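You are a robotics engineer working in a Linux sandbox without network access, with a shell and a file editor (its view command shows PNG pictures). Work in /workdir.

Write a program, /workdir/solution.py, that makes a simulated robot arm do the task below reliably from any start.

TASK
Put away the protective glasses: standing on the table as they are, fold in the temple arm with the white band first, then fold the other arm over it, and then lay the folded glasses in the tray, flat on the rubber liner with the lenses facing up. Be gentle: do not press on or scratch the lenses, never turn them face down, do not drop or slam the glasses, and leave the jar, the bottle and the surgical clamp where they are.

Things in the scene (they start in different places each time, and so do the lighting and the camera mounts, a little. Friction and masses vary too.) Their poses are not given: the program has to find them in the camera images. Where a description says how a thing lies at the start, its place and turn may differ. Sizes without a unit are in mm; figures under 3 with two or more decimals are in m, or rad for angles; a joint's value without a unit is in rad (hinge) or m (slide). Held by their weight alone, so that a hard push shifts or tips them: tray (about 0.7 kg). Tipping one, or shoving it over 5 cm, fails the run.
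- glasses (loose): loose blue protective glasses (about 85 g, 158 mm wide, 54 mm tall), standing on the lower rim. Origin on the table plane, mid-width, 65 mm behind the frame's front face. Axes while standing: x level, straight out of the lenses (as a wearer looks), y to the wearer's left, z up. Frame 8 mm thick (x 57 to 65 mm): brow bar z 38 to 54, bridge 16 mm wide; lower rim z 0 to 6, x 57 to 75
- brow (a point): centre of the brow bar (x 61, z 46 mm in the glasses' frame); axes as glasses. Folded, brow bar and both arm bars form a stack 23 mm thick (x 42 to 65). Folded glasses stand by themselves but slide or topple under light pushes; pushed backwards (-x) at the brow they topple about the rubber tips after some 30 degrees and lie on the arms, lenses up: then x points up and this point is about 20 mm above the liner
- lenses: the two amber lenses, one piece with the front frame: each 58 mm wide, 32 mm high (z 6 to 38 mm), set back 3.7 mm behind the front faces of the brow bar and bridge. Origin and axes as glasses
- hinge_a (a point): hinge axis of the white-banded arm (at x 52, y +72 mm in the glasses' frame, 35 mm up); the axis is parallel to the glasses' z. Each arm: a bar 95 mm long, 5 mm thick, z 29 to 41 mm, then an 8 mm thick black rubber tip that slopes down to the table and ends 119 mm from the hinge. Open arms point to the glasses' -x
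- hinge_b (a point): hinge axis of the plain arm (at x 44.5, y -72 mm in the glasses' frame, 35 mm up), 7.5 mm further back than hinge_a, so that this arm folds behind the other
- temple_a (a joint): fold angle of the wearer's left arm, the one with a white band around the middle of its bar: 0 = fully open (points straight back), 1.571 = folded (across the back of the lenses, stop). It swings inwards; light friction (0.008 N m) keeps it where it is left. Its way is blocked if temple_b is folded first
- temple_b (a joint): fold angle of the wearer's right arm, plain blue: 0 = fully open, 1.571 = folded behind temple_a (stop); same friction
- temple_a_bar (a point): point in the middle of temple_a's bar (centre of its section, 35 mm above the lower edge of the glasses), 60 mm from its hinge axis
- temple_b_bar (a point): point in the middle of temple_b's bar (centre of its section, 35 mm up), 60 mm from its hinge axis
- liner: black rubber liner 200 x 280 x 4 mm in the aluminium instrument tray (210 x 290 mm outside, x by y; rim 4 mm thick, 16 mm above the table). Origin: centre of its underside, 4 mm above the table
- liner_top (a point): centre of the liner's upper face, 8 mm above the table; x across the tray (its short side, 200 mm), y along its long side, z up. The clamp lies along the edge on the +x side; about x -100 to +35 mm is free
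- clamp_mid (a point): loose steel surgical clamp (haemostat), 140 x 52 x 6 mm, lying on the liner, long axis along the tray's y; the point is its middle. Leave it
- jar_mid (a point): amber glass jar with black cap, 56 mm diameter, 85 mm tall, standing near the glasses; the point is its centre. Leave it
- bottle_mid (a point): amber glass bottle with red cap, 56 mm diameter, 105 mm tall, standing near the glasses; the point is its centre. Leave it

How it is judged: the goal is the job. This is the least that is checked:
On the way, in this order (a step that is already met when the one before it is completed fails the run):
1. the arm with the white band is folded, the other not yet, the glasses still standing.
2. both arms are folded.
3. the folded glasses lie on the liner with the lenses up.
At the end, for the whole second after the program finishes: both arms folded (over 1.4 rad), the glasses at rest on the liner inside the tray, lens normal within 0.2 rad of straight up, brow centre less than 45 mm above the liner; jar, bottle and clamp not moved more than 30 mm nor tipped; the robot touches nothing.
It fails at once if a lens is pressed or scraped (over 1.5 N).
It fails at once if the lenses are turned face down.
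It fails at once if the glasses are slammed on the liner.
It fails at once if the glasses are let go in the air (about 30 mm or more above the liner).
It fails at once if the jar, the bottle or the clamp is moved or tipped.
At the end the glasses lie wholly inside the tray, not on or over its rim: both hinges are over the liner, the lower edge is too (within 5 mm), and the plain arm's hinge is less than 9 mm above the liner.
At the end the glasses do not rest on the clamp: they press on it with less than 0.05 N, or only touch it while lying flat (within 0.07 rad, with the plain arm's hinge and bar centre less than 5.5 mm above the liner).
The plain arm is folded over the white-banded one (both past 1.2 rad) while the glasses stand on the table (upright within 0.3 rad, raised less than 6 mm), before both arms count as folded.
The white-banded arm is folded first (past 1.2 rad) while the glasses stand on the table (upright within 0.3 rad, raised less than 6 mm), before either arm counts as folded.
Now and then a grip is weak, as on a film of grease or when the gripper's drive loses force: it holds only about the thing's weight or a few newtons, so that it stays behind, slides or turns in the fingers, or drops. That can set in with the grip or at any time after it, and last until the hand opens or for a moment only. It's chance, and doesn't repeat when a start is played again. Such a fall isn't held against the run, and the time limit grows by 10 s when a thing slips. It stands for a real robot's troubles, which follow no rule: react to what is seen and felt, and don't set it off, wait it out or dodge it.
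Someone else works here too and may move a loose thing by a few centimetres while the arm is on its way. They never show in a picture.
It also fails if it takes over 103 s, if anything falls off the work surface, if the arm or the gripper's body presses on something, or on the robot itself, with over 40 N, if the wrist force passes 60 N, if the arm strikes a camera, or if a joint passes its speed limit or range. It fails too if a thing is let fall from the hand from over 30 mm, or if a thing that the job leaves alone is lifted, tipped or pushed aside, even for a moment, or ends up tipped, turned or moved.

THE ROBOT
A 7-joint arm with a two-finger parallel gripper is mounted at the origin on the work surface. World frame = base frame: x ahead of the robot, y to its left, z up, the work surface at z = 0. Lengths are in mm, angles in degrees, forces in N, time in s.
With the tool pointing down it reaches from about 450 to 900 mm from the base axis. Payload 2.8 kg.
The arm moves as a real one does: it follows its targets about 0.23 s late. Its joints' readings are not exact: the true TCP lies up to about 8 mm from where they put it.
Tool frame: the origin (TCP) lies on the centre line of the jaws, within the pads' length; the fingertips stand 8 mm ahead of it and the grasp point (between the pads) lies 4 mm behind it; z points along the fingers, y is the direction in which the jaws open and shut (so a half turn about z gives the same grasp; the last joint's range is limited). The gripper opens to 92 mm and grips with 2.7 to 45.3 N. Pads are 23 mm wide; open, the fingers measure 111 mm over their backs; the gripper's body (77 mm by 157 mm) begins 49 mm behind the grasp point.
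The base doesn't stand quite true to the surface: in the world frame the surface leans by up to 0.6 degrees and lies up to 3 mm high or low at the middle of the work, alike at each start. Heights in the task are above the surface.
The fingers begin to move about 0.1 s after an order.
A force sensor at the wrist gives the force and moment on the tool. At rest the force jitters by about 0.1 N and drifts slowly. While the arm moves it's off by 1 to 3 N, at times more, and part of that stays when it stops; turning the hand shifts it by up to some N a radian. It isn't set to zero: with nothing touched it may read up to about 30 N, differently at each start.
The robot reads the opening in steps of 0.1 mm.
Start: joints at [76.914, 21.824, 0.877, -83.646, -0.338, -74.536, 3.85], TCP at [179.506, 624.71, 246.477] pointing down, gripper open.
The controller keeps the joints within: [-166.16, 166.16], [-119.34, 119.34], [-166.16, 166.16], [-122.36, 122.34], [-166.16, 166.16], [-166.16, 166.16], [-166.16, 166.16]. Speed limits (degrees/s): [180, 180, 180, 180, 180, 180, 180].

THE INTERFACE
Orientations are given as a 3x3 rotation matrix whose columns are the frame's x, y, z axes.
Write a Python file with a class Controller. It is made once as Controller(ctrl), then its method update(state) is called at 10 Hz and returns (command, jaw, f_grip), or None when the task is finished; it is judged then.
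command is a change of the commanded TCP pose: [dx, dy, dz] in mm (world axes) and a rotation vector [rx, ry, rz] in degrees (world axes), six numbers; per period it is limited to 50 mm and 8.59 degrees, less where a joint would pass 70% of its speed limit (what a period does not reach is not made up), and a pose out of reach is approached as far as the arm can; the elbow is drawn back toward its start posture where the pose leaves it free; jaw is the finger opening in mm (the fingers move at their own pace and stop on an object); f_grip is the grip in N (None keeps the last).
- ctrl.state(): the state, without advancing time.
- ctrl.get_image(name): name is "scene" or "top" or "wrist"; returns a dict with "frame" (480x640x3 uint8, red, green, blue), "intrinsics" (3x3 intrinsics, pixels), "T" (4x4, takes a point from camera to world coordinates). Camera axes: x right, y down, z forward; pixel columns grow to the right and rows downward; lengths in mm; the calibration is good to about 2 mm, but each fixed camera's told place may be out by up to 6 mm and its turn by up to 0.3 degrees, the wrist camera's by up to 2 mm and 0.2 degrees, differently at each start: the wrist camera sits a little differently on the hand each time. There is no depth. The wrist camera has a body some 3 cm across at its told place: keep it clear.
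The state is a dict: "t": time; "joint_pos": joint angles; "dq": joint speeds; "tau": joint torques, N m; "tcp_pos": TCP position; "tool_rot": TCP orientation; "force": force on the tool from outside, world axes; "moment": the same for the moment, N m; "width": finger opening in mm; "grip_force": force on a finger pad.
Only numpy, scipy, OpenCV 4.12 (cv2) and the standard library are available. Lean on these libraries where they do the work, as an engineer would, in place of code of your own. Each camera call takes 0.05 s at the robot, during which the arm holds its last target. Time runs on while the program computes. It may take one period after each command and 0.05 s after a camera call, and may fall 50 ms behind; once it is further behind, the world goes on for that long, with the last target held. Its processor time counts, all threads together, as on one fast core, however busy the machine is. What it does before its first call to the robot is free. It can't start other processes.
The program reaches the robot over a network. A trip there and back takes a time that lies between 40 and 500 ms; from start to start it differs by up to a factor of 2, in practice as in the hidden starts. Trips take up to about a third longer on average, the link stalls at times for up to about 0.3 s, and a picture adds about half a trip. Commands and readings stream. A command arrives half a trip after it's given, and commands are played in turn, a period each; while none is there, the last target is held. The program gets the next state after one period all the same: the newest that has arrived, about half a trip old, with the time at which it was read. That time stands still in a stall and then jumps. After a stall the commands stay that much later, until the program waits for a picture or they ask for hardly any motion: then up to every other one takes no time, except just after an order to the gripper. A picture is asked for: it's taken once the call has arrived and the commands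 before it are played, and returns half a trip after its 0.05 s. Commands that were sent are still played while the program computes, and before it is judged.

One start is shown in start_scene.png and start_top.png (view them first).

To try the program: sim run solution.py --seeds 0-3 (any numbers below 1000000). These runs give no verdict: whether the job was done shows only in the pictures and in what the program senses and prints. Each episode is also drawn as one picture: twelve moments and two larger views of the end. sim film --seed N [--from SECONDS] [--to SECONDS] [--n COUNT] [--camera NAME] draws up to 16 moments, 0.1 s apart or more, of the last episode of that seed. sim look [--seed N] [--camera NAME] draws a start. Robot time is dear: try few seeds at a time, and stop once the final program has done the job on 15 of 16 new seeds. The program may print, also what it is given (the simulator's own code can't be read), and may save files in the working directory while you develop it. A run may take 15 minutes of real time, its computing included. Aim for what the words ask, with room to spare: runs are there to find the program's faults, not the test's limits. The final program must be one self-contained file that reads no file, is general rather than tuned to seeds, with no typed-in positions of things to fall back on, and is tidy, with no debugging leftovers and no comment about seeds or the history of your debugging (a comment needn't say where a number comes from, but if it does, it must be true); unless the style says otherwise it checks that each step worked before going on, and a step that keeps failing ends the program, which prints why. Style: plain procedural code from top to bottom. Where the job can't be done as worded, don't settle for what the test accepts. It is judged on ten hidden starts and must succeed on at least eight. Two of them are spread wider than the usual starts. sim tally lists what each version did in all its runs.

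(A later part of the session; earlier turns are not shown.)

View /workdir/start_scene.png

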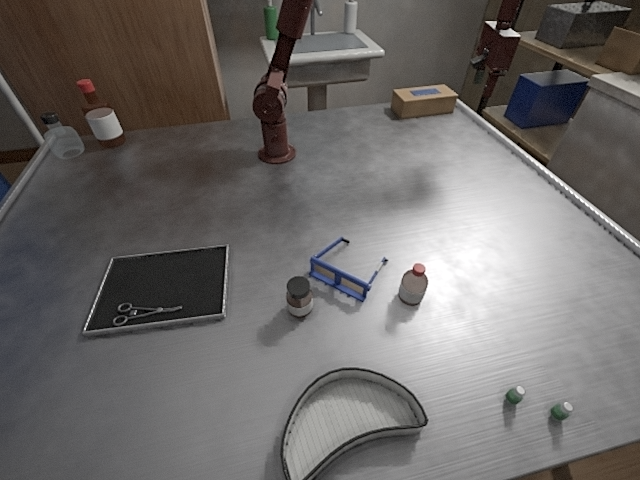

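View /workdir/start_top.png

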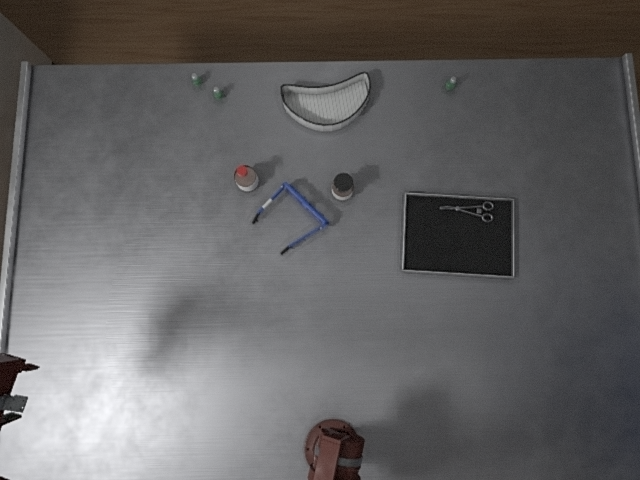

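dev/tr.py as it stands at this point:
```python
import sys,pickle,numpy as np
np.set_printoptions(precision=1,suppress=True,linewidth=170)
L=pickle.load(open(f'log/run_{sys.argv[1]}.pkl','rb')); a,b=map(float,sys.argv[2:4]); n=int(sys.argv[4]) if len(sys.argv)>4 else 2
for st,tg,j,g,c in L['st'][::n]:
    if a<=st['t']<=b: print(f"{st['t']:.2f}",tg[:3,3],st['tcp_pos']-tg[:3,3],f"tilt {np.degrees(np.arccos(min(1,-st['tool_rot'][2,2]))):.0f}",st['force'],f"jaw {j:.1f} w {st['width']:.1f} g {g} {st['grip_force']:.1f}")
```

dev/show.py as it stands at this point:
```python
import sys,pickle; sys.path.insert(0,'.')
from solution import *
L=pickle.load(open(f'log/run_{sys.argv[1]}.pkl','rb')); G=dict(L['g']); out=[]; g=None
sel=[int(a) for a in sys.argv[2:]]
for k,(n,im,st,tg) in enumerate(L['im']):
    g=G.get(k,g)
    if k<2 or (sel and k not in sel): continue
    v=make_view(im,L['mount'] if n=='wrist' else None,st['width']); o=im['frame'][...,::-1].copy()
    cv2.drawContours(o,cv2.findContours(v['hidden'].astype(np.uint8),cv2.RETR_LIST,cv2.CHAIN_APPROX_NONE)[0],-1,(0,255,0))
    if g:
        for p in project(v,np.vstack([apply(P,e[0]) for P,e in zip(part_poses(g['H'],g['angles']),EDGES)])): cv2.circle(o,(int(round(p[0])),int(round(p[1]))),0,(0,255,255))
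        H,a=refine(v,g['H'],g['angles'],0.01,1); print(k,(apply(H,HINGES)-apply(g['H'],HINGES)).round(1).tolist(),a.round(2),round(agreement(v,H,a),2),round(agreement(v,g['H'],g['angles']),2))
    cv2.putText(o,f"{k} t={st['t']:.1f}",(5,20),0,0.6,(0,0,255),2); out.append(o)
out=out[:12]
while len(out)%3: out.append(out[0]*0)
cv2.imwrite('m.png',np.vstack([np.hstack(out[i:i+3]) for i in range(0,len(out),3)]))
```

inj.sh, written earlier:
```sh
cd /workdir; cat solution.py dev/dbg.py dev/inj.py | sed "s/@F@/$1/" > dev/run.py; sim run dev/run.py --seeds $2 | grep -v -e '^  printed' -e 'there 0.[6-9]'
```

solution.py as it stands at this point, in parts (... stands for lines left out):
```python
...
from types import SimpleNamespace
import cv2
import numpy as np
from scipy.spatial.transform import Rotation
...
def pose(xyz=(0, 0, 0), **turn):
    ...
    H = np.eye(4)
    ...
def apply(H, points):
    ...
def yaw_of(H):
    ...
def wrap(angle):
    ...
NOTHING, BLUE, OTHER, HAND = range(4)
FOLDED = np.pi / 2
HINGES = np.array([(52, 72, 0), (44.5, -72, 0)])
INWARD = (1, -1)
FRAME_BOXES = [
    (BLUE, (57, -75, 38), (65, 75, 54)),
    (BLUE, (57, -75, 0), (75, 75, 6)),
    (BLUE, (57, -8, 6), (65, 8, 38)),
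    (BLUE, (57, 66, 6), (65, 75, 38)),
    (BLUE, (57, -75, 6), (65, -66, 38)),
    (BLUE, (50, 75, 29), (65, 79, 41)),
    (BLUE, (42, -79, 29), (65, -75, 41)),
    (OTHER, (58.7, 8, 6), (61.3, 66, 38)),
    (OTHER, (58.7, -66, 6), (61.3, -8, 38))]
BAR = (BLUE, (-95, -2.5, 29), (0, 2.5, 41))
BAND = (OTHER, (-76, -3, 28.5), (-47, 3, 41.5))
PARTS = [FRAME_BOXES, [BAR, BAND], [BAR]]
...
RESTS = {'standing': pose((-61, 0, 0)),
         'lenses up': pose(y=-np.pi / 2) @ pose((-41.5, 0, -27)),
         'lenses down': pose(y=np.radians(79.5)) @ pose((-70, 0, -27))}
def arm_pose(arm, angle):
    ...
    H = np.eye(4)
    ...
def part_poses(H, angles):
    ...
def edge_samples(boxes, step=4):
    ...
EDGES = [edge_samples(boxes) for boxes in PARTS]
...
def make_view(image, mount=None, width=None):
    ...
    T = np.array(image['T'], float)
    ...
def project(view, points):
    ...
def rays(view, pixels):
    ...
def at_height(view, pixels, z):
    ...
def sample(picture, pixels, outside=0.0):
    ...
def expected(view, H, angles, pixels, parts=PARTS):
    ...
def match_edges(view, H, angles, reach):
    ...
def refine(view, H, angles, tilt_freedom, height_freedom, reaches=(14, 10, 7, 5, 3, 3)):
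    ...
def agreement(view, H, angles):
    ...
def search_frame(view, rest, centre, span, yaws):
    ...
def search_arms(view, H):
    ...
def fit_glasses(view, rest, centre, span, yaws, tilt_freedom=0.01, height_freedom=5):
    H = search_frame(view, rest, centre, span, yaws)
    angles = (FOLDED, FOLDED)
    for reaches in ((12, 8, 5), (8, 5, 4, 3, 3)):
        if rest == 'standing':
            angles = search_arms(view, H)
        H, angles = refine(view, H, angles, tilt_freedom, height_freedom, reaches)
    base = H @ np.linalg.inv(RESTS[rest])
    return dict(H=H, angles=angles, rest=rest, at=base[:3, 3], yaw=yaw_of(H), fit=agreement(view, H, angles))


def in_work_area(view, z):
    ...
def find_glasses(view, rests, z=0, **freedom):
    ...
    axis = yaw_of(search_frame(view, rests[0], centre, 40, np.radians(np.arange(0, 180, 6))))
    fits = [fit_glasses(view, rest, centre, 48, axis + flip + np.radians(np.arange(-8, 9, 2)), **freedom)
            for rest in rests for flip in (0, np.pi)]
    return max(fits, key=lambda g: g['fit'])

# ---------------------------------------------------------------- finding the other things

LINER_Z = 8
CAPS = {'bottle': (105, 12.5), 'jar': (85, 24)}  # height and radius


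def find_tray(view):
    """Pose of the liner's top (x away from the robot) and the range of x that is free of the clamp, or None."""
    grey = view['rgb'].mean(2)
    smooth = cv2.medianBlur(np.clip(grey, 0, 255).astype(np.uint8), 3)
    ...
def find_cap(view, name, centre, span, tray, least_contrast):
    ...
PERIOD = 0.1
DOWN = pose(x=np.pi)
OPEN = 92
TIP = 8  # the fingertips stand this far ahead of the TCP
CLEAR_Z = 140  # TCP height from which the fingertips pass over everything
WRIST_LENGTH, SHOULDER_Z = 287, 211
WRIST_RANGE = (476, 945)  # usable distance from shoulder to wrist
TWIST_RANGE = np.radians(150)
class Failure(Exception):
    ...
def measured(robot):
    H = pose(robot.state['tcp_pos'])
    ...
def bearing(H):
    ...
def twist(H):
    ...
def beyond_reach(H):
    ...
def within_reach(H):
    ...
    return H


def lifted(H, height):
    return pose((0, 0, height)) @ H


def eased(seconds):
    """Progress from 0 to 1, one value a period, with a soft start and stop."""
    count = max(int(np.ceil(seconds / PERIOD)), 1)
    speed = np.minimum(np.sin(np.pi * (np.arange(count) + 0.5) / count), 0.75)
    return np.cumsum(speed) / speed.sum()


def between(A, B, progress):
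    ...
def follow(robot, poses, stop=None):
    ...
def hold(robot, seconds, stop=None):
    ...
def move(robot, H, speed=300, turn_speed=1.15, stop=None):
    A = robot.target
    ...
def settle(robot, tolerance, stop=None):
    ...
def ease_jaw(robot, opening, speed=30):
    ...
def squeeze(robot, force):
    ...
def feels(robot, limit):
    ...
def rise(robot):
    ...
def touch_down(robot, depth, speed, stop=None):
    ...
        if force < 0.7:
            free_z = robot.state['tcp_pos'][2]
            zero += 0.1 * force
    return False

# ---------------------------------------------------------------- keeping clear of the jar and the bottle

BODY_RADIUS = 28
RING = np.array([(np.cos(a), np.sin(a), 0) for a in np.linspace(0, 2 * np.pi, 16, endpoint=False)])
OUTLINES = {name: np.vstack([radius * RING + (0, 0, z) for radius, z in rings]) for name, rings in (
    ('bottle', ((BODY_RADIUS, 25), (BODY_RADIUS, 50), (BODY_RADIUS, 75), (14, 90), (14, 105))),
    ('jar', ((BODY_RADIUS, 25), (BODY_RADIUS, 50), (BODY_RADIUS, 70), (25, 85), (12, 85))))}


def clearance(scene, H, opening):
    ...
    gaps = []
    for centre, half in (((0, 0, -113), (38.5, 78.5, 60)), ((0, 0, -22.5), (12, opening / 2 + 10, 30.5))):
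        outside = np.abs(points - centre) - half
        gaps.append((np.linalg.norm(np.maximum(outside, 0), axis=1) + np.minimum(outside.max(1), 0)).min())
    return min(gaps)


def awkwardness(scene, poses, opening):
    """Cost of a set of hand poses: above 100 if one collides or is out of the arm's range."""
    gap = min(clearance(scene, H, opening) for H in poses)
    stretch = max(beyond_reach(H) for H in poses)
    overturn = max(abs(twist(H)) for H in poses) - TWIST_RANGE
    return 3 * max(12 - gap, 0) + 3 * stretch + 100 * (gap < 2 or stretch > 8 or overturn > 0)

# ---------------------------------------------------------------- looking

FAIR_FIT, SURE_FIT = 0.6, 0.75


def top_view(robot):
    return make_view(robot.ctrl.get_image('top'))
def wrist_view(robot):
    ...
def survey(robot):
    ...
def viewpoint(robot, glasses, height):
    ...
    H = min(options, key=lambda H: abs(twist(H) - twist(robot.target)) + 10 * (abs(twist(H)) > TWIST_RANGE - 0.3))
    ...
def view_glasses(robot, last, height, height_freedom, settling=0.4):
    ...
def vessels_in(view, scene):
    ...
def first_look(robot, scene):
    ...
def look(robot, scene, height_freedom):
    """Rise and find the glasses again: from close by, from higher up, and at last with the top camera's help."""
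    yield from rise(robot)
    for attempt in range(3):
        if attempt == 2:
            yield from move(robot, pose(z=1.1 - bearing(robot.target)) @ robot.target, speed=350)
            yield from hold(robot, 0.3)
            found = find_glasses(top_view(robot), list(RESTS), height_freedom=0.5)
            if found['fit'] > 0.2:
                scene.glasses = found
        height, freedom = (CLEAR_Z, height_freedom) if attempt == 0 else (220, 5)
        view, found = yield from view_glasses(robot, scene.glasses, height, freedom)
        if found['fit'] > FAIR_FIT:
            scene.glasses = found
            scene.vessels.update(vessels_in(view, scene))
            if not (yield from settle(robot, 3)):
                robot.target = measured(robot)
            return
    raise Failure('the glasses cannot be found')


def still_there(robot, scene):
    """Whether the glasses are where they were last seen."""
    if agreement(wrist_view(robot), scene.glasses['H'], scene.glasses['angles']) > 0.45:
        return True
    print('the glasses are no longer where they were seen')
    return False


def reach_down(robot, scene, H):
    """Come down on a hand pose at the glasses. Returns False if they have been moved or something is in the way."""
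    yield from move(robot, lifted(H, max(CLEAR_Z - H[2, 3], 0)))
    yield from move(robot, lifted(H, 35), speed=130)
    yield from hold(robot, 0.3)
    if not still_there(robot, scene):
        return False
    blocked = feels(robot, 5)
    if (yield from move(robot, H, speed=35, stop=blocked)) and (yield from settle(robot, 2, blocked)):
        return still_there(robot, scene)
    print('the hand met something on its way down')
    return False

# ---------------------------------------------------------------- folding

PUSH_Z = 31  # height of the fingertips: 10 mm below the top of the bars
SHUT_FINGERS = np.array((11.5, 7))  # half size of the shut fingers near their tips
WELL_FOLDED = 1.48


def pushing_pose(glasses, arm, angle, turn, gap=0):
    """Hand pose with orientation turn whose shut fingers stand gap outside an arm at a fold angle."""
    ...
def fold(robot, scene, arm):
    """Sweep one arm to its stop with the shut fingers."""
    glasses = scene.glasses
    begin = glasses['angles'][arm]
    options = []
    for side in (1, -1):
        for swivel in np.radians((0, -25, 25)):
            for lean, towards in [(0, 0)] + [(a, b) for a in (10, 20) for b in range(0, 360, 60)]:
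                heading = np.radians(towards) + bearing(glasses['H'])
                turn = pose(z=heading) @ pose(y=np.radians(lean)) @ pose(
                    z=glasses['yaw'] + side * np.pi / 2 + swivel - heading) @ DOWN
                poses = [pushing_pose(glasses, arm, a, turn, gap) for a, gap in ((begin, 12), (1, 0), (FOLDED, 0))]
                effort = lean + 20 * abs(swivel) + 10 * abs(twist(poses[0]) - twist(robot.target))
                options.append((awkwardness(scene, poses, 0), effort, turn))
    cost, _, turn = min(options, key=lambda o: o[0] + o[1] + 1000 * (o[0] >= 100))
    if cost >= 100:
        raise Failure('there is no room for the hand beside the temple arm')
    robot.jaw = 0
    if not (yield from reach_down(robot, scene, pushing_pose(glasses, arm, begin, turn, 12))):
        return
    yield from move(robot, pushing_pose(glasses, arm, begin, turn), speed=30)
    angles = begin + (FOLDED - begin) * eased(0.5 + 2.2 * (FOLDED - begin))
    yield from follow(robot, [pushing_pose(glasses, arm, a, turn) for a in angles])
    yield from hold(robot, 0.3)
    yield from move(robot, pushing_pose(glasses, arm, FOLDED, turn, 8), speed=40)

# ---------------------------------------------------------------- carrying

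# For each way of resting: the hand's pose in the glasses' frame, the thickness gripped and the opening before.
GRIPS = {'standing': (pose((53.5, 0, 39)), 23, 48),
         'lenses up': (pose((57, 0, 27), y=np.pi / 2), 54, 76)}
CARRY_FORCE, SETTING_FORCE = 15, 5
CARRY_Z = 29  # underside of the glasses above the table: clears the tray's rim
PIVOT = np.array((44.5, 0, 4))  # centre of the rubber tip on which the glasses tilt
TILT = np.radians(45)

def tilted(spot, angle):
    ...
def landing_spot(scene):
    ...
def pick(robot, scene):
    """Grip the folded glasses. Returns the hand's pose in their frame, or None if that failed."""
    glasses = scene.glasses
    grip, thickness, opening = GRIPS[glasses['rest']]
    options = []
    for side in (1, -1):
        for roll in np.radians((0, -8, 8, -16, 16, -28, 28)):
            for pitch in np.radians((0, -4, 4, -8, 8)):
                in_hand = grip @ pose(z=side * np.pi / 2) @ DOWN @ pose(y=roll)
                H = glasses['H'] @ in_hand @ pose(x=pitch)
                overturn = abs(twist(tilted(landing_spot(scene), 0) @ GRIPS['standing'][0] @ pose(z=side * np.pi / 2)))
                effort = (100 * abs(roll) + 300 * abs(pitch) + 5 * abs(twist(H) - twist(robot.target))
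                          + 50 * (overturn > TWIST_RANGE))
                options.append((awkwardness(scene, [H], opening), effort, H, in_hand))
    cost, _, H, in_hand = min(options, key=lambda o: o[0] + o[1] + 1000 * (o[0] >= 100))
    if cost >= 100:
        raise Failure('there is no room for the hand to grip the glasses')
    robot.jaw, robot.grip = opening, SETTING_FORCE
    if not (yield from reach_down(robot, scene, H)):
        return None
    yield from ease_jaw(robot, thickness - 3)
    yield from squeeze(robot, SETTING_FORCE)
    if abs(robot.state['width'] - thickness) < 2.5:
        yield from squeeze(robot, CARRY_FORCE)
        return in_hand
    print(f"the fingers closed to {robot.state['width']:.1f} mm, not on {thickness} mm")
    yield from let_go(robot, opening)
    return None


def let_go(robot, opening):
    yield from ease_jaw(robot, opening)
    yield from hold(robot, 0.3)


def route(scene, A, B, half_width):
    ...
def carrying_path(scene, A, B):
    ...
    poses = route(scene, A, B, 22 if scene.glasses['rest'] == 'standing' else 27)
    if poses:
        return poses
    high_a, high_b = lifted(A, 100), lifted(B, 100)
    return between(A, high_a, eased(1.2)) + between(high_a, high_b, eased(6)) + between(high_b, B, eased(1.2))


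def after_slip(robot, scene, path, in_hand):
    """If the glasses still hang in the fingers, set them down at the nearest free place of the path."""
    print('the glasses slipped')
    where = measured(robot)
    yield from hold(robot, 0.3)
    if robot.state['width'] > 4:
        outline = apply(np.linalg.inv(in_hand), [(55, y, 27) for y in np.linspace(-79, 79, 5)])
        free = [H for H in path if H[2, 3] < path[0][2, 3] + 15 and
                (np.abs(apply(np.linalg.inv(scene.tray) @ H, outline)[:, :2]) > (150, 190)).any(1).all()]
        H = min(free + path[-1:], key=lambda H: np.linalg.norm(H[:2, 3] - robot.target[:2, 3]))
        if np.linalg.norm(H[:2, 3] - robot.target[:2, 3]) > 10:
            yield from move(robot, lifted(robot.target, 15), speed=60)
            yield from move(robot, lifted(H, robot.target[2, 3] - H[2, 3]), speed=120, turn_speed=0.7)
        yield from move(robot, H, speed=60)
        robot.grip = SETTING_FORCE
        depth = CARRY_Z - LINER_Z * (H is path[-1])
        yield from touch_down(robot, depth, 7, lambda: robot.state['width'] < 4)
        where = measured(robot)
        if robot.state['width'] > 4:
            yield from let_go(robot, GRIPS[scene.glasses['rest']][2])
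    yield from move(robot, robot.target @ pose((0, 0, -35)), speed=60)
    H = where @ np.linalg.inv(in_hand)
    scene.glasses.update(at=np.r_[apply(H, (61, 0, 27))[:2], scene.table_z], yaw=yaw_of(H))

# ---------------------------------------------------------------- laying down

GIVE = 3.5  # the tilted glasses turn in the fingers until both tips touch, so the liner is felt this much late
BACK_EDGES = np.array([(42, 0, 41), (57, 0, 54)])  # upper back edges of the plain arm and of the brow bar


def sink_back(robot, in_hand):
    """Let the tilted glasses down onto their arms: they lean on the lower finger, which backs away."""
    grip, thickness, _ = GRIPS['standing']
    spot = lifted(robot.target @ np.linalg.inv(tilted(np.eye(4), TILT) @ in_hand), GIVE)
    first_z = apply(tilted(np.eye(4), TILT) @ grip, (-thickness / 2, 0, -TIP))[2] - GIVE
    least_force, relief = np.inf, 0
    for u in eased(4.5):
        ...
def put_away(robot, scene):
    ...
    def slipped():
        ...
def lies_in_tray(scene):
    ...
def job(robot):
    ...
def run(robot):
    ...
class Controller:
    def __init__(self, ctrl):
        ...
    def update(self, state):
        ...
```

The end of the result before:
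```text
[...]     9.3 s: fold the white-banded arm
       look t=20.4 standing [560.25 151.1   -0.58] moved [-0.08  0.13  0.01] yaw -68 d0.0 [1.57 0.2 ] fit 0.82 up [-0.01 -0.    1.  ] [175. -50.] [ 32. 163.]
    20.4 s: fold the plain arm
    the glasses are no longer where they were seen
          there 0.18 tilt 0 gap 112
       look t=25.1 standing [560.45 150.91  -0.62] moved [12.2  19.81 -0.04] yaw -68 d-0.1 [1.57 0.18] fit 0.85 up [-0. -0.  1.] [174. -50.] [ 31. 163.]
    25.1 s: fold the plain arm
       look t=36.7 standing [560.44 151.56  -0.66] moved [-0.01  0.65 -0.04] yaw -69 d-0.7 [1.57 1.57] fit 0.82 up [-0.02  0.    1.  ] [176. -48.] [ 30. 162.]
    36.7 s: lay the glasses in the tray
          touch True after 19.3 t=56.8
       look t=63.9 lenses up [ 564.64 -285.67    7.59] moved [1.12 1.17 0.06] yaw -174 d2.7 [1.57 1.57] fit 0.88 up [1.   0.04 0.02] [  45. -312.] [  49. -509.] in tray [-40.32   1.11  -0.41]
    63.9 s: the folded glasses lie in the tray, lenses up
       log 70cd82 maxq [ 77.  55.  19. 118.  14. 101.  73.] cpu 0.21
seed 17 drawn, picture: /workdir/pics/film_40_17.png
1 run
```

```bash
cd /workdir; python3 dev/tr.py 4e5d76 36.5 49 2; python3 dev/show.py 4e5d76 11 12 13 14 15 16; sim film --seed 15 --from 37.3 --to 48.5 --n 16 --camera wrist
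```

View /workdir/m.png

```text
36.53 [622.7 -25.   66.7] [-29.1 107.8   0. ] tilt 0 [-3.8 -4.7  5.2] jaw 0.0 w 21.9 g 15 15.0
36.73 [627.8 -60.1  66.7] [-25.7 119.6   0.1] tilt 0 [-3.6 -4.1  5.7] jaw 0.0 w 21.9 g 15 15.0
36.93 [630.8 -95.5  66.7] [-21.  126.5   0. ] tilt 0 [-3.8 -4.3  5.2] jaw 0.0 w 21.9 g 15 15.0
37.13 [ 631.5 -131.1   66.7] [-13.1 127.2   0.1] tilt 0 [-4.  -3.   5.7] jaw 0.0 w 21.9 g 15 15.0
37.33 [ 629.6 -166.5   66.7] [ -4.9 126.1   0.3] tilt 0 [-4.3 -4.5  6.3] jaw 0.0 w 21.9 g 15 15.0
37.53 [ 625.5 -201.8   66.7] [  3.6 127.    0.1] tilt 0 [-2.9 -3.6  5.7] jaw 0.0 w 21.9 g 15 15.0
37.73 [ 619.1 -234.7   66.7] [ 12.1 126.5   0. ] tilt 0 [-3.  -3.7  6. ] jaw 0.0 w 21.9 g 15 15.0
37.92 [ 612.1 -262.6   66.7] [ 18.9 119.    0. ] tilt 0 [-2.9 -3.8  6.2] jaw 0.0 w 21.9 g 15 15.0
38.09 [ 612.1 -262.6   66.7] [17.2 89.3  0.4] tilt 0 [-3.8 -4.2  7.3] jaw 0.0 w 27.8 g 15 0.0
38.32 [ 612.1 -262.6   67.8] [12.2 50.3 -0.9] tilt 0 [-3.8 -4.6  7.3] jaw 0.0 w 28.0 g 15 0.0
38.52 [ 612.1 -262.6   74.2] [ 4.9 18.8 -7.5] tilt 0 [-3.5 -3.5  7. ] jaw 0.0 w 2.1 g 15 0.0
38.73 [ 612.1 -262.6   80.6] [  0.2   1.8 -13.9] tilt 0 [-4.  -4.1  7. ] jaw 0.0 w 0.4 g 15 0.0
38.90 [ 611.5 -264.6   81.7] [  0.7   2.7 -15.7] tilt 0 [-3.8 -3.9  6.7] jaw 0.0 w 0.4 g 15 0.0
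39.12 [ 607.1 -278.8   81.7] [  5.   17.5 -12.8] tilt 0 [-3.9 -3.7  7. ] jaw 0.0 w 0.4 g 15 0.0
39.31 [ 601.4 -295.8   81.7] [11.4 35.8 -6.3] tilt 0 [-3.5 -3.5  6.1] jaw 0.0 w 0.4 g 15 0.0
39.51 [ 595.3 -312.7   81.7] [17.  50.6 -1.4] tilt 0 [-3.6 -4.2  7.1] jaw 0.0 w 0.4 g 15 0.0
39.73 [ 592.3 -320.3   81.7] [17.2 49.4 -0.1] tilt 0 [-3.9 -3.7  7.3] jaw 0.0 w 0.4 g 15 0.0
39.93 [ 592.3 -320.3   77.5] [12.5 33.9  5.7] tilt 0 [-4.2 -4.4  6.4] jaw 0.0 w 0.4 g 15 0.0
40.12 [ 592.3 -320.3   70.9] [ 7.3 18.6 12.5] tilt 0 [-4.  -4.   7.3] jaw 0.0 w 0.4 g 15 0.0
40.33 [ 592.3 -320.3   66.7] [ 0.8  2.8 15.5] tilt 0 [-3.6 -4.5  6.6] jaw 0.0 w 0.4 g 15 0.0
40.52 [ 592.3 -320.3   66.7] [-0.3 -0.  13.9] tilt 0 [-4.  -4.1  6.6] jaw 0.0 w 0.4 g 5 0.0
40.73 [ 592.3 -320.3   66.7] [ 1.6 -0.1  9.1] tilt 0 [-3.9 -3.9  6.7] jaw 0.0 w 0.4 g 5 0.0
40.91 [ 592.3 -320.3   66.7] [1.4 1.5 3.4] tilt 0 [-3.5 -3.9  7.1] jaw 0.0 w 0.5 g 5 0.0
41.13 [ 592.3 -320.3   66.7] [0.7 1.  0.6] tilt 0 [-3.6 -4.3  6.9] jaw 0.0 w 0.5 g 5 0.0
41.33 [ 592.3 -320.3   66.7] [ 0.1  0.2 -0.2] tilt 0 [-3.5 -4.2  7. ] jaw 0.0 w 0.5 g 5 0.0
41.53 [ 592.3 -320.3   66.7] [-0.2  0.  -0.9] tilt 0 [-3.7 -4.   6.9] jaw 0.0 w 0.5 g 5 0.0
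41.73 [ 592.3 -320.3   71.3] [-0.3  0.1 -6. ] tilt 0 [-3.7 -4.   7. ] jaw 0.0 w 0.5 g 5 0.0
41.93 [ 592.3 -320.3   81.6] [ -0.2   0.1 -15.8] tilt 0 [-3.8 -4.1  7. ] jaw 0.0 w 0.5 g 5 0.0
42.12 [ 592.3 -320.3   91.9] [ -0.1   0.1 -25.5] tilt 0 [-4.  -4.2  6.8] jaw 0.0 w 0.5 g 5 0.0
42.31 [ 592.3 -320.3  100.5] [  0.1   0.  -32.5] tilt 0 [-3.7 -4.2  6.4] jaw 0.0 w 0.5 g 5 0.0
42.52 [ 592.3 -320.3  105.8] [ -1.9   0.9 -31.8] tilt 0 [-3.9 -4.2  6.3] jaw 0.0 w 0.5 g 5 0.0
42.73 [ 592.3 -320.3  125.9] [ -0.9   0.5 -40.8] tilt 0 [-3.8 -4.2  6.7] jaw 0.0 w 0.5 g 5 0.0
42.92 [ 592.3 -320.3  140. ] [ -0.3   0.2 -45.3] tilt 0 [-3.4 -4.3  6.8] jaw 0.0 w 0.5 g 5 0.0
43.12 [ 593.5 -308.5  139.5] [ -1.4 -11.7 -38.3] tilt 0 [-3.8 -4.4  6.5] jaw 92.0 w 0.5 g 5 0.0
43.33 [ 594.8 -291.8  138.8] [ -2.6 -28.4 -23.5] tilt 0 [-4.5 -5.   7.2] jaw 92.0 w 0.5 g 5 0.0
43.52 [ 595.  -288.4  138.7] [ -2.4 -32.   -7.4] tilt 0 [-3.7 -4.3  6.7] jaw 92.0 w 0.5 g 5 0.0
43.73 [ 595.  -288.4  138.7] [ -2.2 -29.9   0.9] tilt 0 [-3.7 -4.2  7.2] jaw 92.0 w 40.9 g 5 0.0
43.93 [ 595.  -288.4  138.7] [ -0.6 -15.2   1.1] tilt 0 [-3.6 -4.3  6.9] jaw 92.0 w 87.2 g 5 0.0
44.65 [ 606.5 -268.6  138.9] [-11.2 -18.9  -0.2] tilt 0 [-3.7 -4.2  6.7] jaw 76.0 w 91.6 g 5 0.0
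44.83 [ 627.6 -227.8  139.3] [-32.3 -60.   -0.7] tilt 0 [-3.5 -4.2  6.8] jaw 76.0 w 91.3 g 5 0.0
45.06 [ 645.9 -185.3  139.8] [-46.4 -96.8  -1.3] tilt 3 [-4.  -5.3  5.3] jaw 76.0 w 76.2 g 5 0.0
45.24 [ 654.  -163.5  140. ] [-37.2 -87.7  -1.6] tilt 8 [-4.6 -3.4  7.2] jaw 76.0 w 76.0 g 5 0.0
45.46 [ 654.  -163.5  130.5] [-17.3 -45.6   8.2] tilt 17 [-4.1 -5.2  7.8] jaw 76.0 w 76.0 g 5 0.0
45.65 [ 654.  -163.5  107.7] [ -4.2 -11.2  31.2] tilt 23 [-3.4 -3.4  6.1] jaw 76.0 w 76.0 g 5 0.0
45.83 [ 654.  -163.5   84.3] [-0.  -0.8 53.4] tilt 25 [-4.1 -3.7  7.7] jaw 76.0 w 76.0 g 5 0.0
46.04 [ 654.  -163.5   61.6] [ 0.2 -0.2 58.9] tilt 25 [-3.8 -3.6  6.9] jaw 76.0 w 76.0 g 5 0.0
46.23 [ 654.  -163.5   52. ] [ 0.1 -0.3 47.2] tilt 25 [-3.3 -4.2  6.6] jaw 76.0 w 76.0 g 5 0.0
46.43 [ 654.  -163.5   52. ] [ 0.1 -0.1 24.7] tilt 25 [-4.1 -3.3  7.5] jaw 76.0 w 76.0 g 5 0.0
46.63 [ 654.  -163.5   51.5] [-0.1  0.1  7.7] tilt 25 [-3.8 -3.6  6.3] jaw 76.0 w 76.0 g 5 0.0
47.17 [ 654.  -163.5   47.1] [0.  0.  5.2] tilt 25 [-4.  -4.1  6.8] jaw 76.0 w 76.0 g 5 0.0
47.37 [ 654.  -163.5   39.9] [ 0.  0. 12.] tilt 25 [-4.2 -4.1  6.9] jaw 76.0 w 76.0 g 5 0.0
47.57 [ 654.  -163.5   32.7] [ 0.1  0.  17. ] tilt 25 [-4.2 -3.9  6.8] jaw 76.0 w 76.0 g 5 0.0
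47.79 [ 654.  -163.5   46.9] [-0.  -0.3 -1.1] tilt 25 [-14.3   1.7  26.8] jaw 76.0 w 76.0 g 5 11.4
47.99 [ 654.  -163.5   78.5] [  0.3  -0.4 -33.9] tilt 25 [-26.9   8.6  49.8] jaw 76.0 w 76.1 g 5 24.9
48.19 [ 654.  -163.5  110. ] [  0.   -0.2 -64.3] tilt 25 [-13.1   0.   24. ] jaw 76.0 w 76.0 g 5 9.9
48.38 [ 654.  -163.5  136.3] [ -2.6   0.1 -77.3] tilt 25 [-4.3 -3.6  6.1] jaw 76.0 w 76.0 g 5 0.0
48.58 [ 655.4 -162.3  140.2] [ -2.1  -1.3 -49.4] tilt 25 [-4.5 -4.2  6.1] jaw 92.0 w 76.0 g 5 0.0
48.77 [ 664.4 -154.8  141.2] [-10.7  -9.  -21.9] tilt 25 [-4.6 -4.5  7.6] jaw 92.0 w 76.0 g 5 0.0
48.98 [ 674.1 -146.3  142.4] [-19.8 -16.5  -6.8] tilt 24 [-4.5 -3.8  6.5] jaw 92.0 w 88.6 g 5 0.0
11 [[0.0, -0.0, 0.1], [-0.0, -0.0, 0.1]] [1.51 1.57] 0.92 0.92
12 [[-1.7, -5.6, 1.5], [-5.2, -4.1, 1.1]] [1.58 1.57] 0.87 0.72
13 [[0.3, 0.1, -0.3], [0.1, 0.3, -0.2]] [1.57 1.57] 0.87 0.87
14 [[6.4, -2.9, 0.3], [-1.4, 0.4, 0.0]] [1.57 1.57] 0.76 0.73
15 [[-0.0, -0.0, 0.2], [0.1, -0.1, 0.1]] [1.57 1.57] 0.9 0.91
16 [[-0.7, -0.6, 1.1], [-2.1, -0.0, 0.9]] [1.57 1.57] 0.95 0.86
picture: /workdir/pics/part_2_15.png
```

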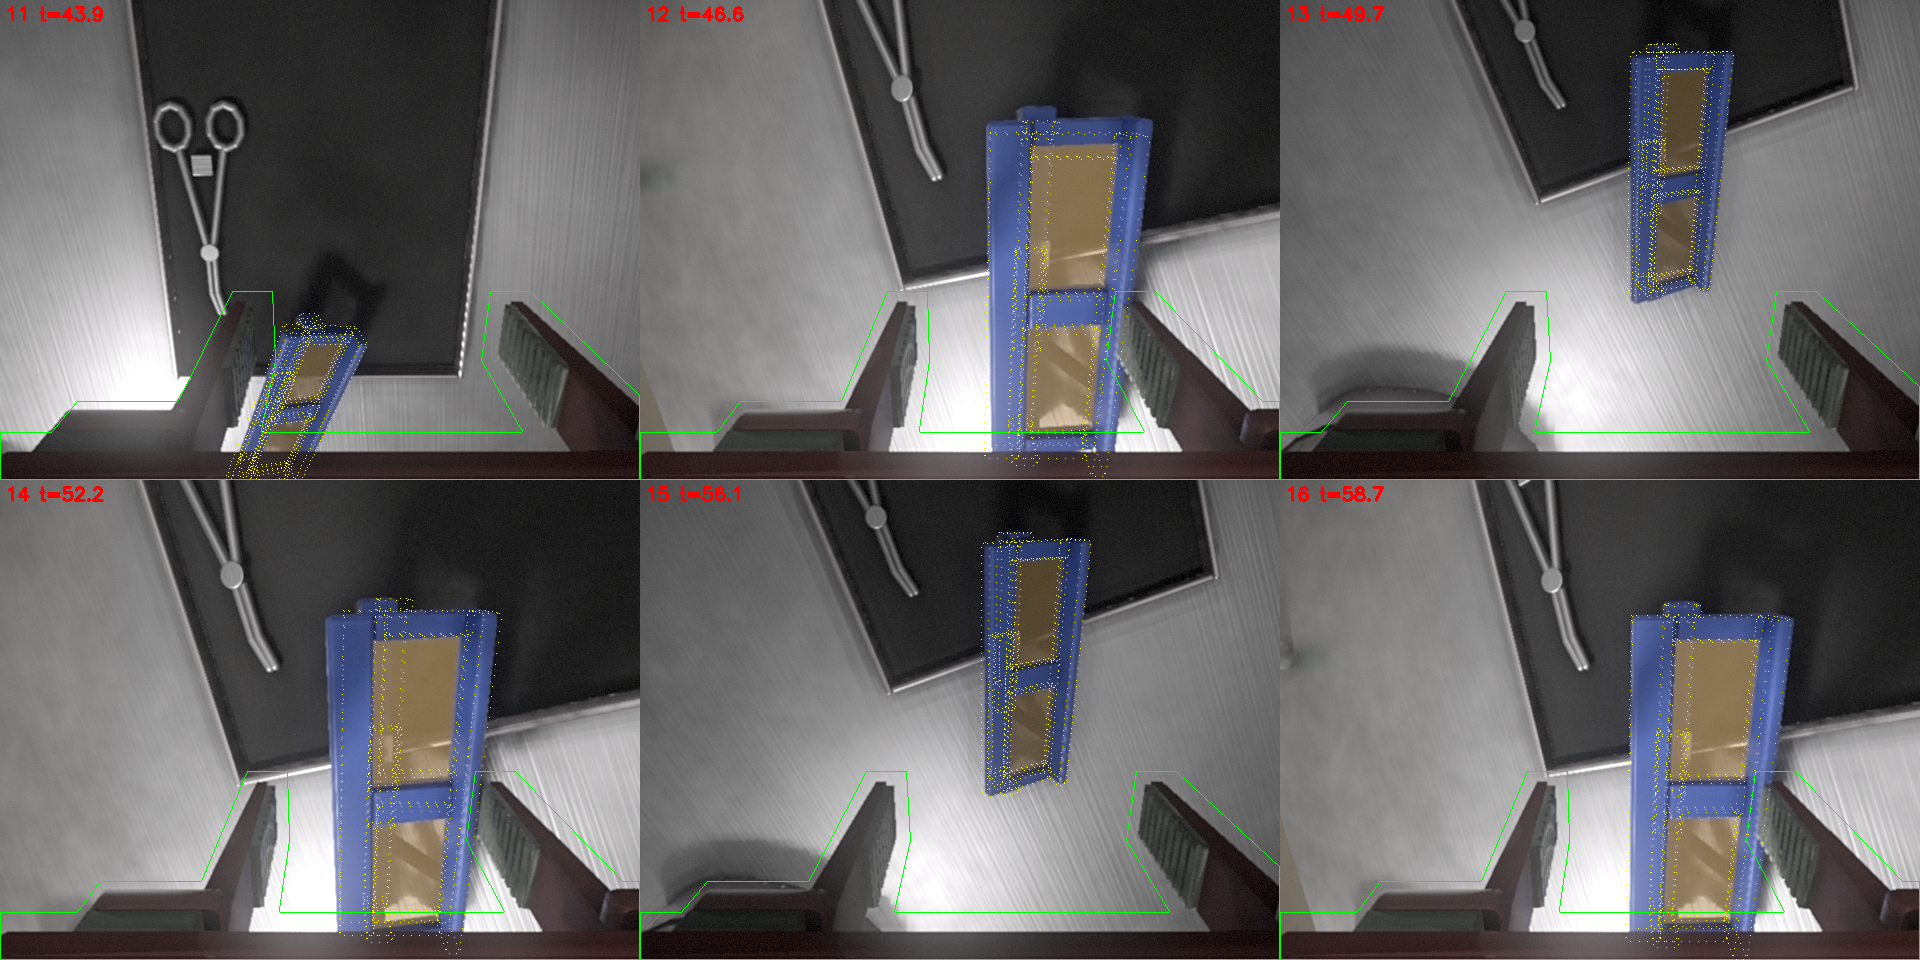

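```bash
cd /workdir; python3 - <<'E'
s=open('solution.py').read()
def cut(a,b,new):
    global s
    i=s.index(a); j=s.index(b,i); s=s[:i]+new+s[j:]
def rep(a,b):
    global s
    assert s.count(a)==1,a
    s=s.replace(a,b)
rep("((12, 8, 5), (8, 5, 4, 3, 3))","((12, 8, 5), (12, 8, 5, 4), (6, 4, 3, 3))")
rep("def eased(",'''def backed(H, distance=35):
    """The hand pose drawn back along its fingers."""
    return H @ pose((0, 0, -distance))


def eased(''')
cut("def reach_down(","# ---------------------------------------------------------------- folding",'''def reach_down(robot, scene, H):
    """Come down on a hand pose at the glasses. Backs out if they have been moved or something is in the way."""
    before = backed(H)
    yield from move(robot, lifted(before, max(CLEAR_Z - before[2, 3], 0)))
    yield from move(robot, before, speed=130)
    yield from hold(robot, 0.3)
    if not still_there(robot, scene):
        return False
    blocked = feels(robot, 4)
    if not ((yield from move(robot, H, speed=24, stop=blocked)) and (yield from settle(robot, 2, blocked))):
        print('the hand met something on its way down')
    elif still_there(robot, scene):
        return True
    yield from move(robot, before, speed=80)
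    return False

''')
cut("def awkwardness(","# ---------------------------------------------------------------- looking",'''def floor_clearance(scene, H, openings):
    """Least height of the fingertips over the table, the liner, the clamp's strip or the rim, as they close."""
    tips = apply(H, [(x, side * y, TIP) for x in (-12, 12) for side in (1, -1)
                     for y in np.linspace(min(openings) / 2, max(openings) / 2 + 10, 4)])
    x, y, _ = apply(np.linalg.inv(scene.tray), tips).T
    beyond_liner = np.maximum(np.abs(x) - 100, np.abs(y) - 140)
    free = (beyond_liner < -8) & (x > scene.free[0]) & (x < scene.free[1])
    floor = np.where(beyond_liner > 12, 0, np.where(free, LINER_Z, RIM_Z))
    return (tips[:, 2] - scene.table_z - floor).min()


def awkwardness(scene, poses, opening):
    """Cost of a set of hand poses: BARRED or more if one collides or is out of the arm's range."""
    gap = min(clearance(scene, H, opening) for H in poses)
    stretch = max(beyond_reach(H) for H in poses)
    overturn = max(abs(twist(H)) for H in poses) - TWIST_RANGE
    return 3 * max(12 - gap, 0) + 3 * stretch + BARRED * (gap < 2 or stretch > 8 or overturn > 0)

''')
rep("BODY_RADIUS = 28","BARRED = 1000\nBODY_RADIUS = 28")
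rep("LINER_Z = 8\n","LINER_Z, RIM_Z = 8, 16\n")
rep("""                effort = lean + 20 * abs(swivel) + 10 * abs(twist(poses[0]) - twist(robot.target))
                options.append((awkwardness(scene, poses, 0), effort, turn))
    cost, _, turn = min(options, key=lambda o: o[0] + o[1] + 1000 * (o[0] >= 100))
    if cost >= 100:
""","""                effort = lean + 20 * abs(swivel) + 10 * abs(twist(poses[0]) - twist(robot.target))
                options.append((effort + awkwardness(scene, poses + [backed(poses[0])], 0), turn))
    cost, turn = min(options, key=lambda option: option[0])
    if cost >= BARRED:
""")
rep("(pose((57, 0, 27), y=np.pi / 2), 54, 76)","(pose((61, 0, 27), y=np.pi / 2), 54, 80)")
cut("def pick(","    robot.jaw, robot.grip = opening",'''def choose_grip(robot, scene):
    """The hand's pose for gripping, and its pose in the glasses' frame once the pads lie flat on them."""
    glasses = scene.glasses
    grip, thickness, opening = GRIPS[glasses['rest']]
    standing = glasses['rest'] == 'standing'
    options = []
    for side in (1, -1):
        turn = pose(z=side * np.pi / 2) @ DOWN
        overturn = abs(twist(landing_spot(scene) @ turn)) > TWIST_RANGE
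        for shift in (0,) if standing else (0, -22, 22):
            for roll in np.radians((0, -8, 8, -16, 16, -28, 28) if standing else (0, -16, 16)):
                in_hand = pose((0, shift, 0)) @ grip @ turn @ pose(y=roll)
                for pitch in np.radians((0, -4, 4, -8, 8) if standing else (0, -6, 6, -12, 12, -20, 20)):
                    H = glasses['H'] @ in_hand @ pose(x=pitch)
                    cost = (100 * abs(roll) + 200 * abs(pitch) + abs(shift) / 2 + 50 * overturn
                            + 5 * abs(twist(H) - twist(robot.target))
                            + 8 * max(5 - floor_clearance(scene, H, (thickness, opening)), 0)
                            + awkwardness(scene, [H, backed(H)], opening))
                    options.append((cost, H, in_hand))
    cost, H, in_hand = min(options, key=lambda option: option[0])
    if cost >= BARRED:
        raise Failure('there is no room for the hand to grip the glasses')
    return H, in_hand


def pick(robot, scene):
    """Grip the folded glasses. Returns the hand's pose in their frame, or None if that failed."""
    _, thickness, opening = GRIPS[scene.glasses['rest']]
    H, in_hand = choose_grip(robot, scene)
''')
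rep("""    if abs(robot.state['width'] - thickness) < 2.5:
        yield from squeeze(robot, CARRY_FORCE)
        return in_hand
""","""    yield from squeeze(robot, CARRY_FORCE)
    if abs(robot.state['width'] - thickness) < 3:
        return in_hand
""".replace("    yield from squeeze(robot, CARRY_FORCE)\n","    if robot.state['width'] > thickness - 3:\n        yield from squeeze(robot, CARRY_FORCE)\n"))
rep('''    yield from ease_jaw(robot, opening)
    yield from hold(robot, 0.3)
''','''    yield from ease_jaw(robot, opening)
    yield from hold(robot, 0.3)
    yield from move(robot, backed(robot.target), speed=60)
''')
cut("def after_slip(","# ---------------------------------------------------------------- laying",'''def after_slip(robot, scene, path, in_hand):
    """If the glasses still hang in the fingers, set them down at the nearest free place of the path."""
    print('the glasses slipped')
    last_held = [measured(robot)]

    def lost():
        if robot.state['width'] > 4:
            last_held[0] = measured(robot)
        return robot.state['width'] <= 4

    outline = apply(np.linalg.inv(in_hand), [(55, y, 27) for y in np.linspace(-79, 79, 5)])
    off_tray = [H for H in path if H[2, 3] < path[0][2, 3] + 15
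                and (np.abs(apply(np.linalg.inv(scene.tray) @ H, outline)[:, :2]) > (150, 190)).any(1).all()]
    H = min(off_tray + path[-1:], key=lambda H: np.linalg.norm(H[:2, 3] - robot.target[:2, 3]))
    detour = []
    if np.linalg.norm(H[:2, 3] - robot.target[:2, 3]) > 10:
        detour = [lifted(robot.target, 15), lifted(H, robot.target[2, 3] + 15 - H[2, 3])]
    yield from hold(robot, 0.4, lost)
    for waypoint in detour + [H]:
        if not lost():
            yield from move(robot, waypoint, speed=80, turn_speed=0.7, stop=lost)
    if not lost():
        robot.grip = SETTING_FORCE
        yield from touch_down(robot, CARRY_Z - LINER_Z * (H is path[-1]), 7, lost)
    if lost():
        yield from move(robot, backed(robot.target), speed=60)
    else:
        yield from let_go(robot, GRIPS[scene.glasses['rest']][2])
    H = last_held[0] @ np.linalg.inv(in_hand)
    scene.glasses.update(at=np.r_[apply(H, (61, 0, 27))[:2], scene.table_z], yaw=yaw_of(H))

''')
rep("""        if found['fit'] > FAIR_FIT:
            scene.glasses = found
""","""        if found['fit'] > FAIR_FIT and np.linalg.norm(found['at'] - scene.glasses['at']) > 25:
            view, found = yield from view_glasses(robot, found, CLEAR_Z + 30, freedom)
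        if found['fit'] > FAIR_FIT:
            scene.glasses = found
""")
open('solution.py','w').write(s)
E
bash dev/inj.sh rim 15; bash dev/inj.sh rim 18;  bash dev/inj.sh brief 19
```

```text
seed 15: ran (77.91 s, 0.27 s of it while the program computed)
  peaks (forces smoothed over 0.04 s; joint_speed as a share of its limit): {'wrist_N': 8.25, 'joint_speed': 0.23}
       look t=4.0 standing [512.38 266.23  -1.35] moved [ 2.8   6.92 -1.32] yaw -128 d1.8 [0.54 0.13] fit 0.83 up [-0.   -0.01  1.  ] [ 28. 158.] [163.   6.]
    4.0 s: fold the white-banded arm
       look t=15.6 standing [511.79 265.96  -1.24] moved [-0.59 -0.27  0.11] yaw -129 d-0.2 [1.53 0.16] fit 0.84 up [-0.02 -0.01  1.  ] [ 27. 158.] [162.   6.]
    15.6 s: fold the plain arm
       look t=27.5 standing [512.23 265.78  -1.26] moved [ 0.44 -0.17 -0.02] yaw -129 d-0.1 [1.55 1.55] fit 0.88 up [-0.02 -0.    1.  ] [ 27. 157.] [162.   6.]
    27.5 s: lay the glasses in the tray
       FAULT at 38.75
    the glasses slipped
       look t=44.5 lenses up [ 660.78 -157.55    9.65] moved [48.52 74.11 11.  ] yaw 177 d0.2 [1.51 1.43] fit 0.89 up [ 0.81  0.13 -0.56] [  58. -349.] [ -60. -327.] in tray [ 32.08 167.55   1.65]
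    44.5 s: lay the glasses in the tray
    the fingers closed to 50.9 mm, not on 54 mm
       look t=54.8 lenses up [ 662.42 -157.57   12.1 ] moved [ 1.64 -0.02  2.45] yaw 176 d-0.6 [1.57 1.57] fit 0.90 up [ 0.81  0.14 -0.57] [  55. -349.] [ -63. -325.] in tray [ 33.71 167.65   4.1 ]
    54.8 s: lay the glasses in the tray
    the fingers closed to 46.2 mm, not on 54 mm
       look t=65.0 lenses up [ 665.57 -157.91   12.18] moved [ 3.15 -0.34  0.08] yaw 176 d-0.5 [1.57 1.57] fit 0.89 up [ 0.81  0.15 -0.57] [  53. -348.] [ -65. -323.] in tray [ 36.88 167.56   4.18]
    65.0 s: lay the glasses in the tray
    the fingers closed to 46.1 mm, not on 54 mm
       look t=76.0 lenses up [ 669.05 -157.85   12.03] moved [ 3.48  0.06 -0.15] yaw 175 d-0.8 [1.57 1.4 ] fit 0.89 up [ 0.81  0.14 -0.56] [  48. -348.] [ -70. -319.] in tray [ 40.34 167.89   4.03]
    stopped: could not lay the glasses in the tray
       log 4e5d76 maxq [ 77.  45.  22. 103.   9.  83.  93.] cpu 0.25
seed 15 drawn, picture: /workdir/pics/film_41_15.png
1 run
seed 18: ran (63.17 s, 0.26 s of it while the program computed)
  peaks (forces smoothed over 0.04 s; joint_speed as a share of its limit): {'wrist_N': 6.17, 'joint_speed': 0.17}
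       look t=5.3 standing [ 619.99 -257.3    -3.37] moved [ 6.09  0.49 -3.35] yaw 1 d0.5 [0.37 0.28] fit 0.93 up [ 0.01 -0.    1.  ] [ 22. 160.] [167.   9.]
    5.3 s: fold the white-banded arm
       look t=16.6 standing [ 620.3  -257.05   -3.46] moved [ 0.31  0.26 -0.09] yaw 1 d-0.1 [1.57 0.28] fit 0.90 up [ 0.01 -0.    1.  ] [ 22. 160.] [167.   9.]
    16.6 s: fold the plain arm
       look t=28.0 standing [ 620.62 -256.48   -3.53] moved [ 0.31  0.57 -0.07] yaw 0 d-1.1 [1.58 1.57] fit 0.92 up [ 0.01 -0.    1.  ] [ 18. 159.] [166.  11.]
    28.0 s: lay the glasses in the tray
       FAULT at 40.1417
    the glasses slipped
       look t=44.5 lenses up [589.34  30.5   -0.54] moved [  2.46 -75.01   2.84] yaw 115 d-11.4 [1.57 1.57] fit 0.95 up [1.   0.   0.01] [41. 65.] [40. -6.] in tray [  36.97 -196.67   -8.54]
    44.5 s: lay the glasses in the tray
          touch True after 7.8 t=57.9
       look t=61.5 lenses up [506.85 224.54   9.95] moved [2.32 0.02 5.32] yaw -178 d0.1 [1.57 1.57] fit 0.92 up [ 1.   -0.    0.05] [ 28. 325.] [ 21. 478.] in tray [-39.18  -0.05   1.95]
    61.5 s: the folded glasses lie in the tray, lenses up
       log ec512c maxq [ 77.  34.  27. 112.  14.  75.  73.] cpu 0.21
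seed 18 drawn, picture: /workdir/pics/film_42_18.png
1 run
seed 19: ran (62.22 s, 0.25 s of it while the program computed)
  peaks (forces smoothed over 0.04 s; joint_speed as a share of its limit): {'wrist_N': 6.62, 'joint_speed': 0.34}
       look t=5.1 standing [ 534.52 -151.77   -4.41] moved [ 0.94 -1.17 -4.39] yaw -77 d0.0 [0.06 0.26] fit 0.79 up [-0.01 -0.    1.  ] [  2. 161.] [166.  17.]
    5.1 s: fold the white-banded arm
       look t=17.8 standing [ 533.62 -152.34   -4.38] moved [-0.9  -0.56  0.03] yaw -77 d-0.1 [1.57 0.26] fit 0.77 up [-0.02 -0.    1.  ] [  2. 161.] [166.  18.]
    17.8 s: fold the plain arm
       look t=29.5 standing [ 534.5  -152.26   -4.42] moved [ 0.87  0.08 -0.04] yaw -78 d-1.0 [1.57 1.57] fit 0.83 up [-0.02  0.    1.  ] [ -1. 160.] [165.  19.]
    29.5 s: lay the glasses in the tray
       FAULT at 37.6667
    the glasses slipped
       look t=42.1 lenses up [522.06 -17.74  -2.73] moved [26.23 19.02  1.68] yaw -107 d2.7 [1.57 1.58] fit 0.89 up [ 1.    0.01 -0.01] [ 43. 162.] [ 42. 117.] in tray [ -53.6  -298.03  -10.73]
    42.1 s: lay the glasses in the tray
          touch True after 9.3 t=56.7
       look t=60.8 lenses up [529.29 281.     9.56] moved [1.33 0.53 5.97] yaw -179 d-0.5 [1.57 1.57] fit 0.92 up [ 1.    0.03 -0.  ] [ 23. 342.] [ 18. 532.] in tray [-40.16   0.5    1.56]
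    60.8 s: the folded glasses lie in the tray, lenses up
       log 72353c maxq [ 77.  30.  23. 117.   7.  75. 122.] cpu 0.21
seed 19 drawn, picture: /workdir/pics/film_43_19.png
1 run
```

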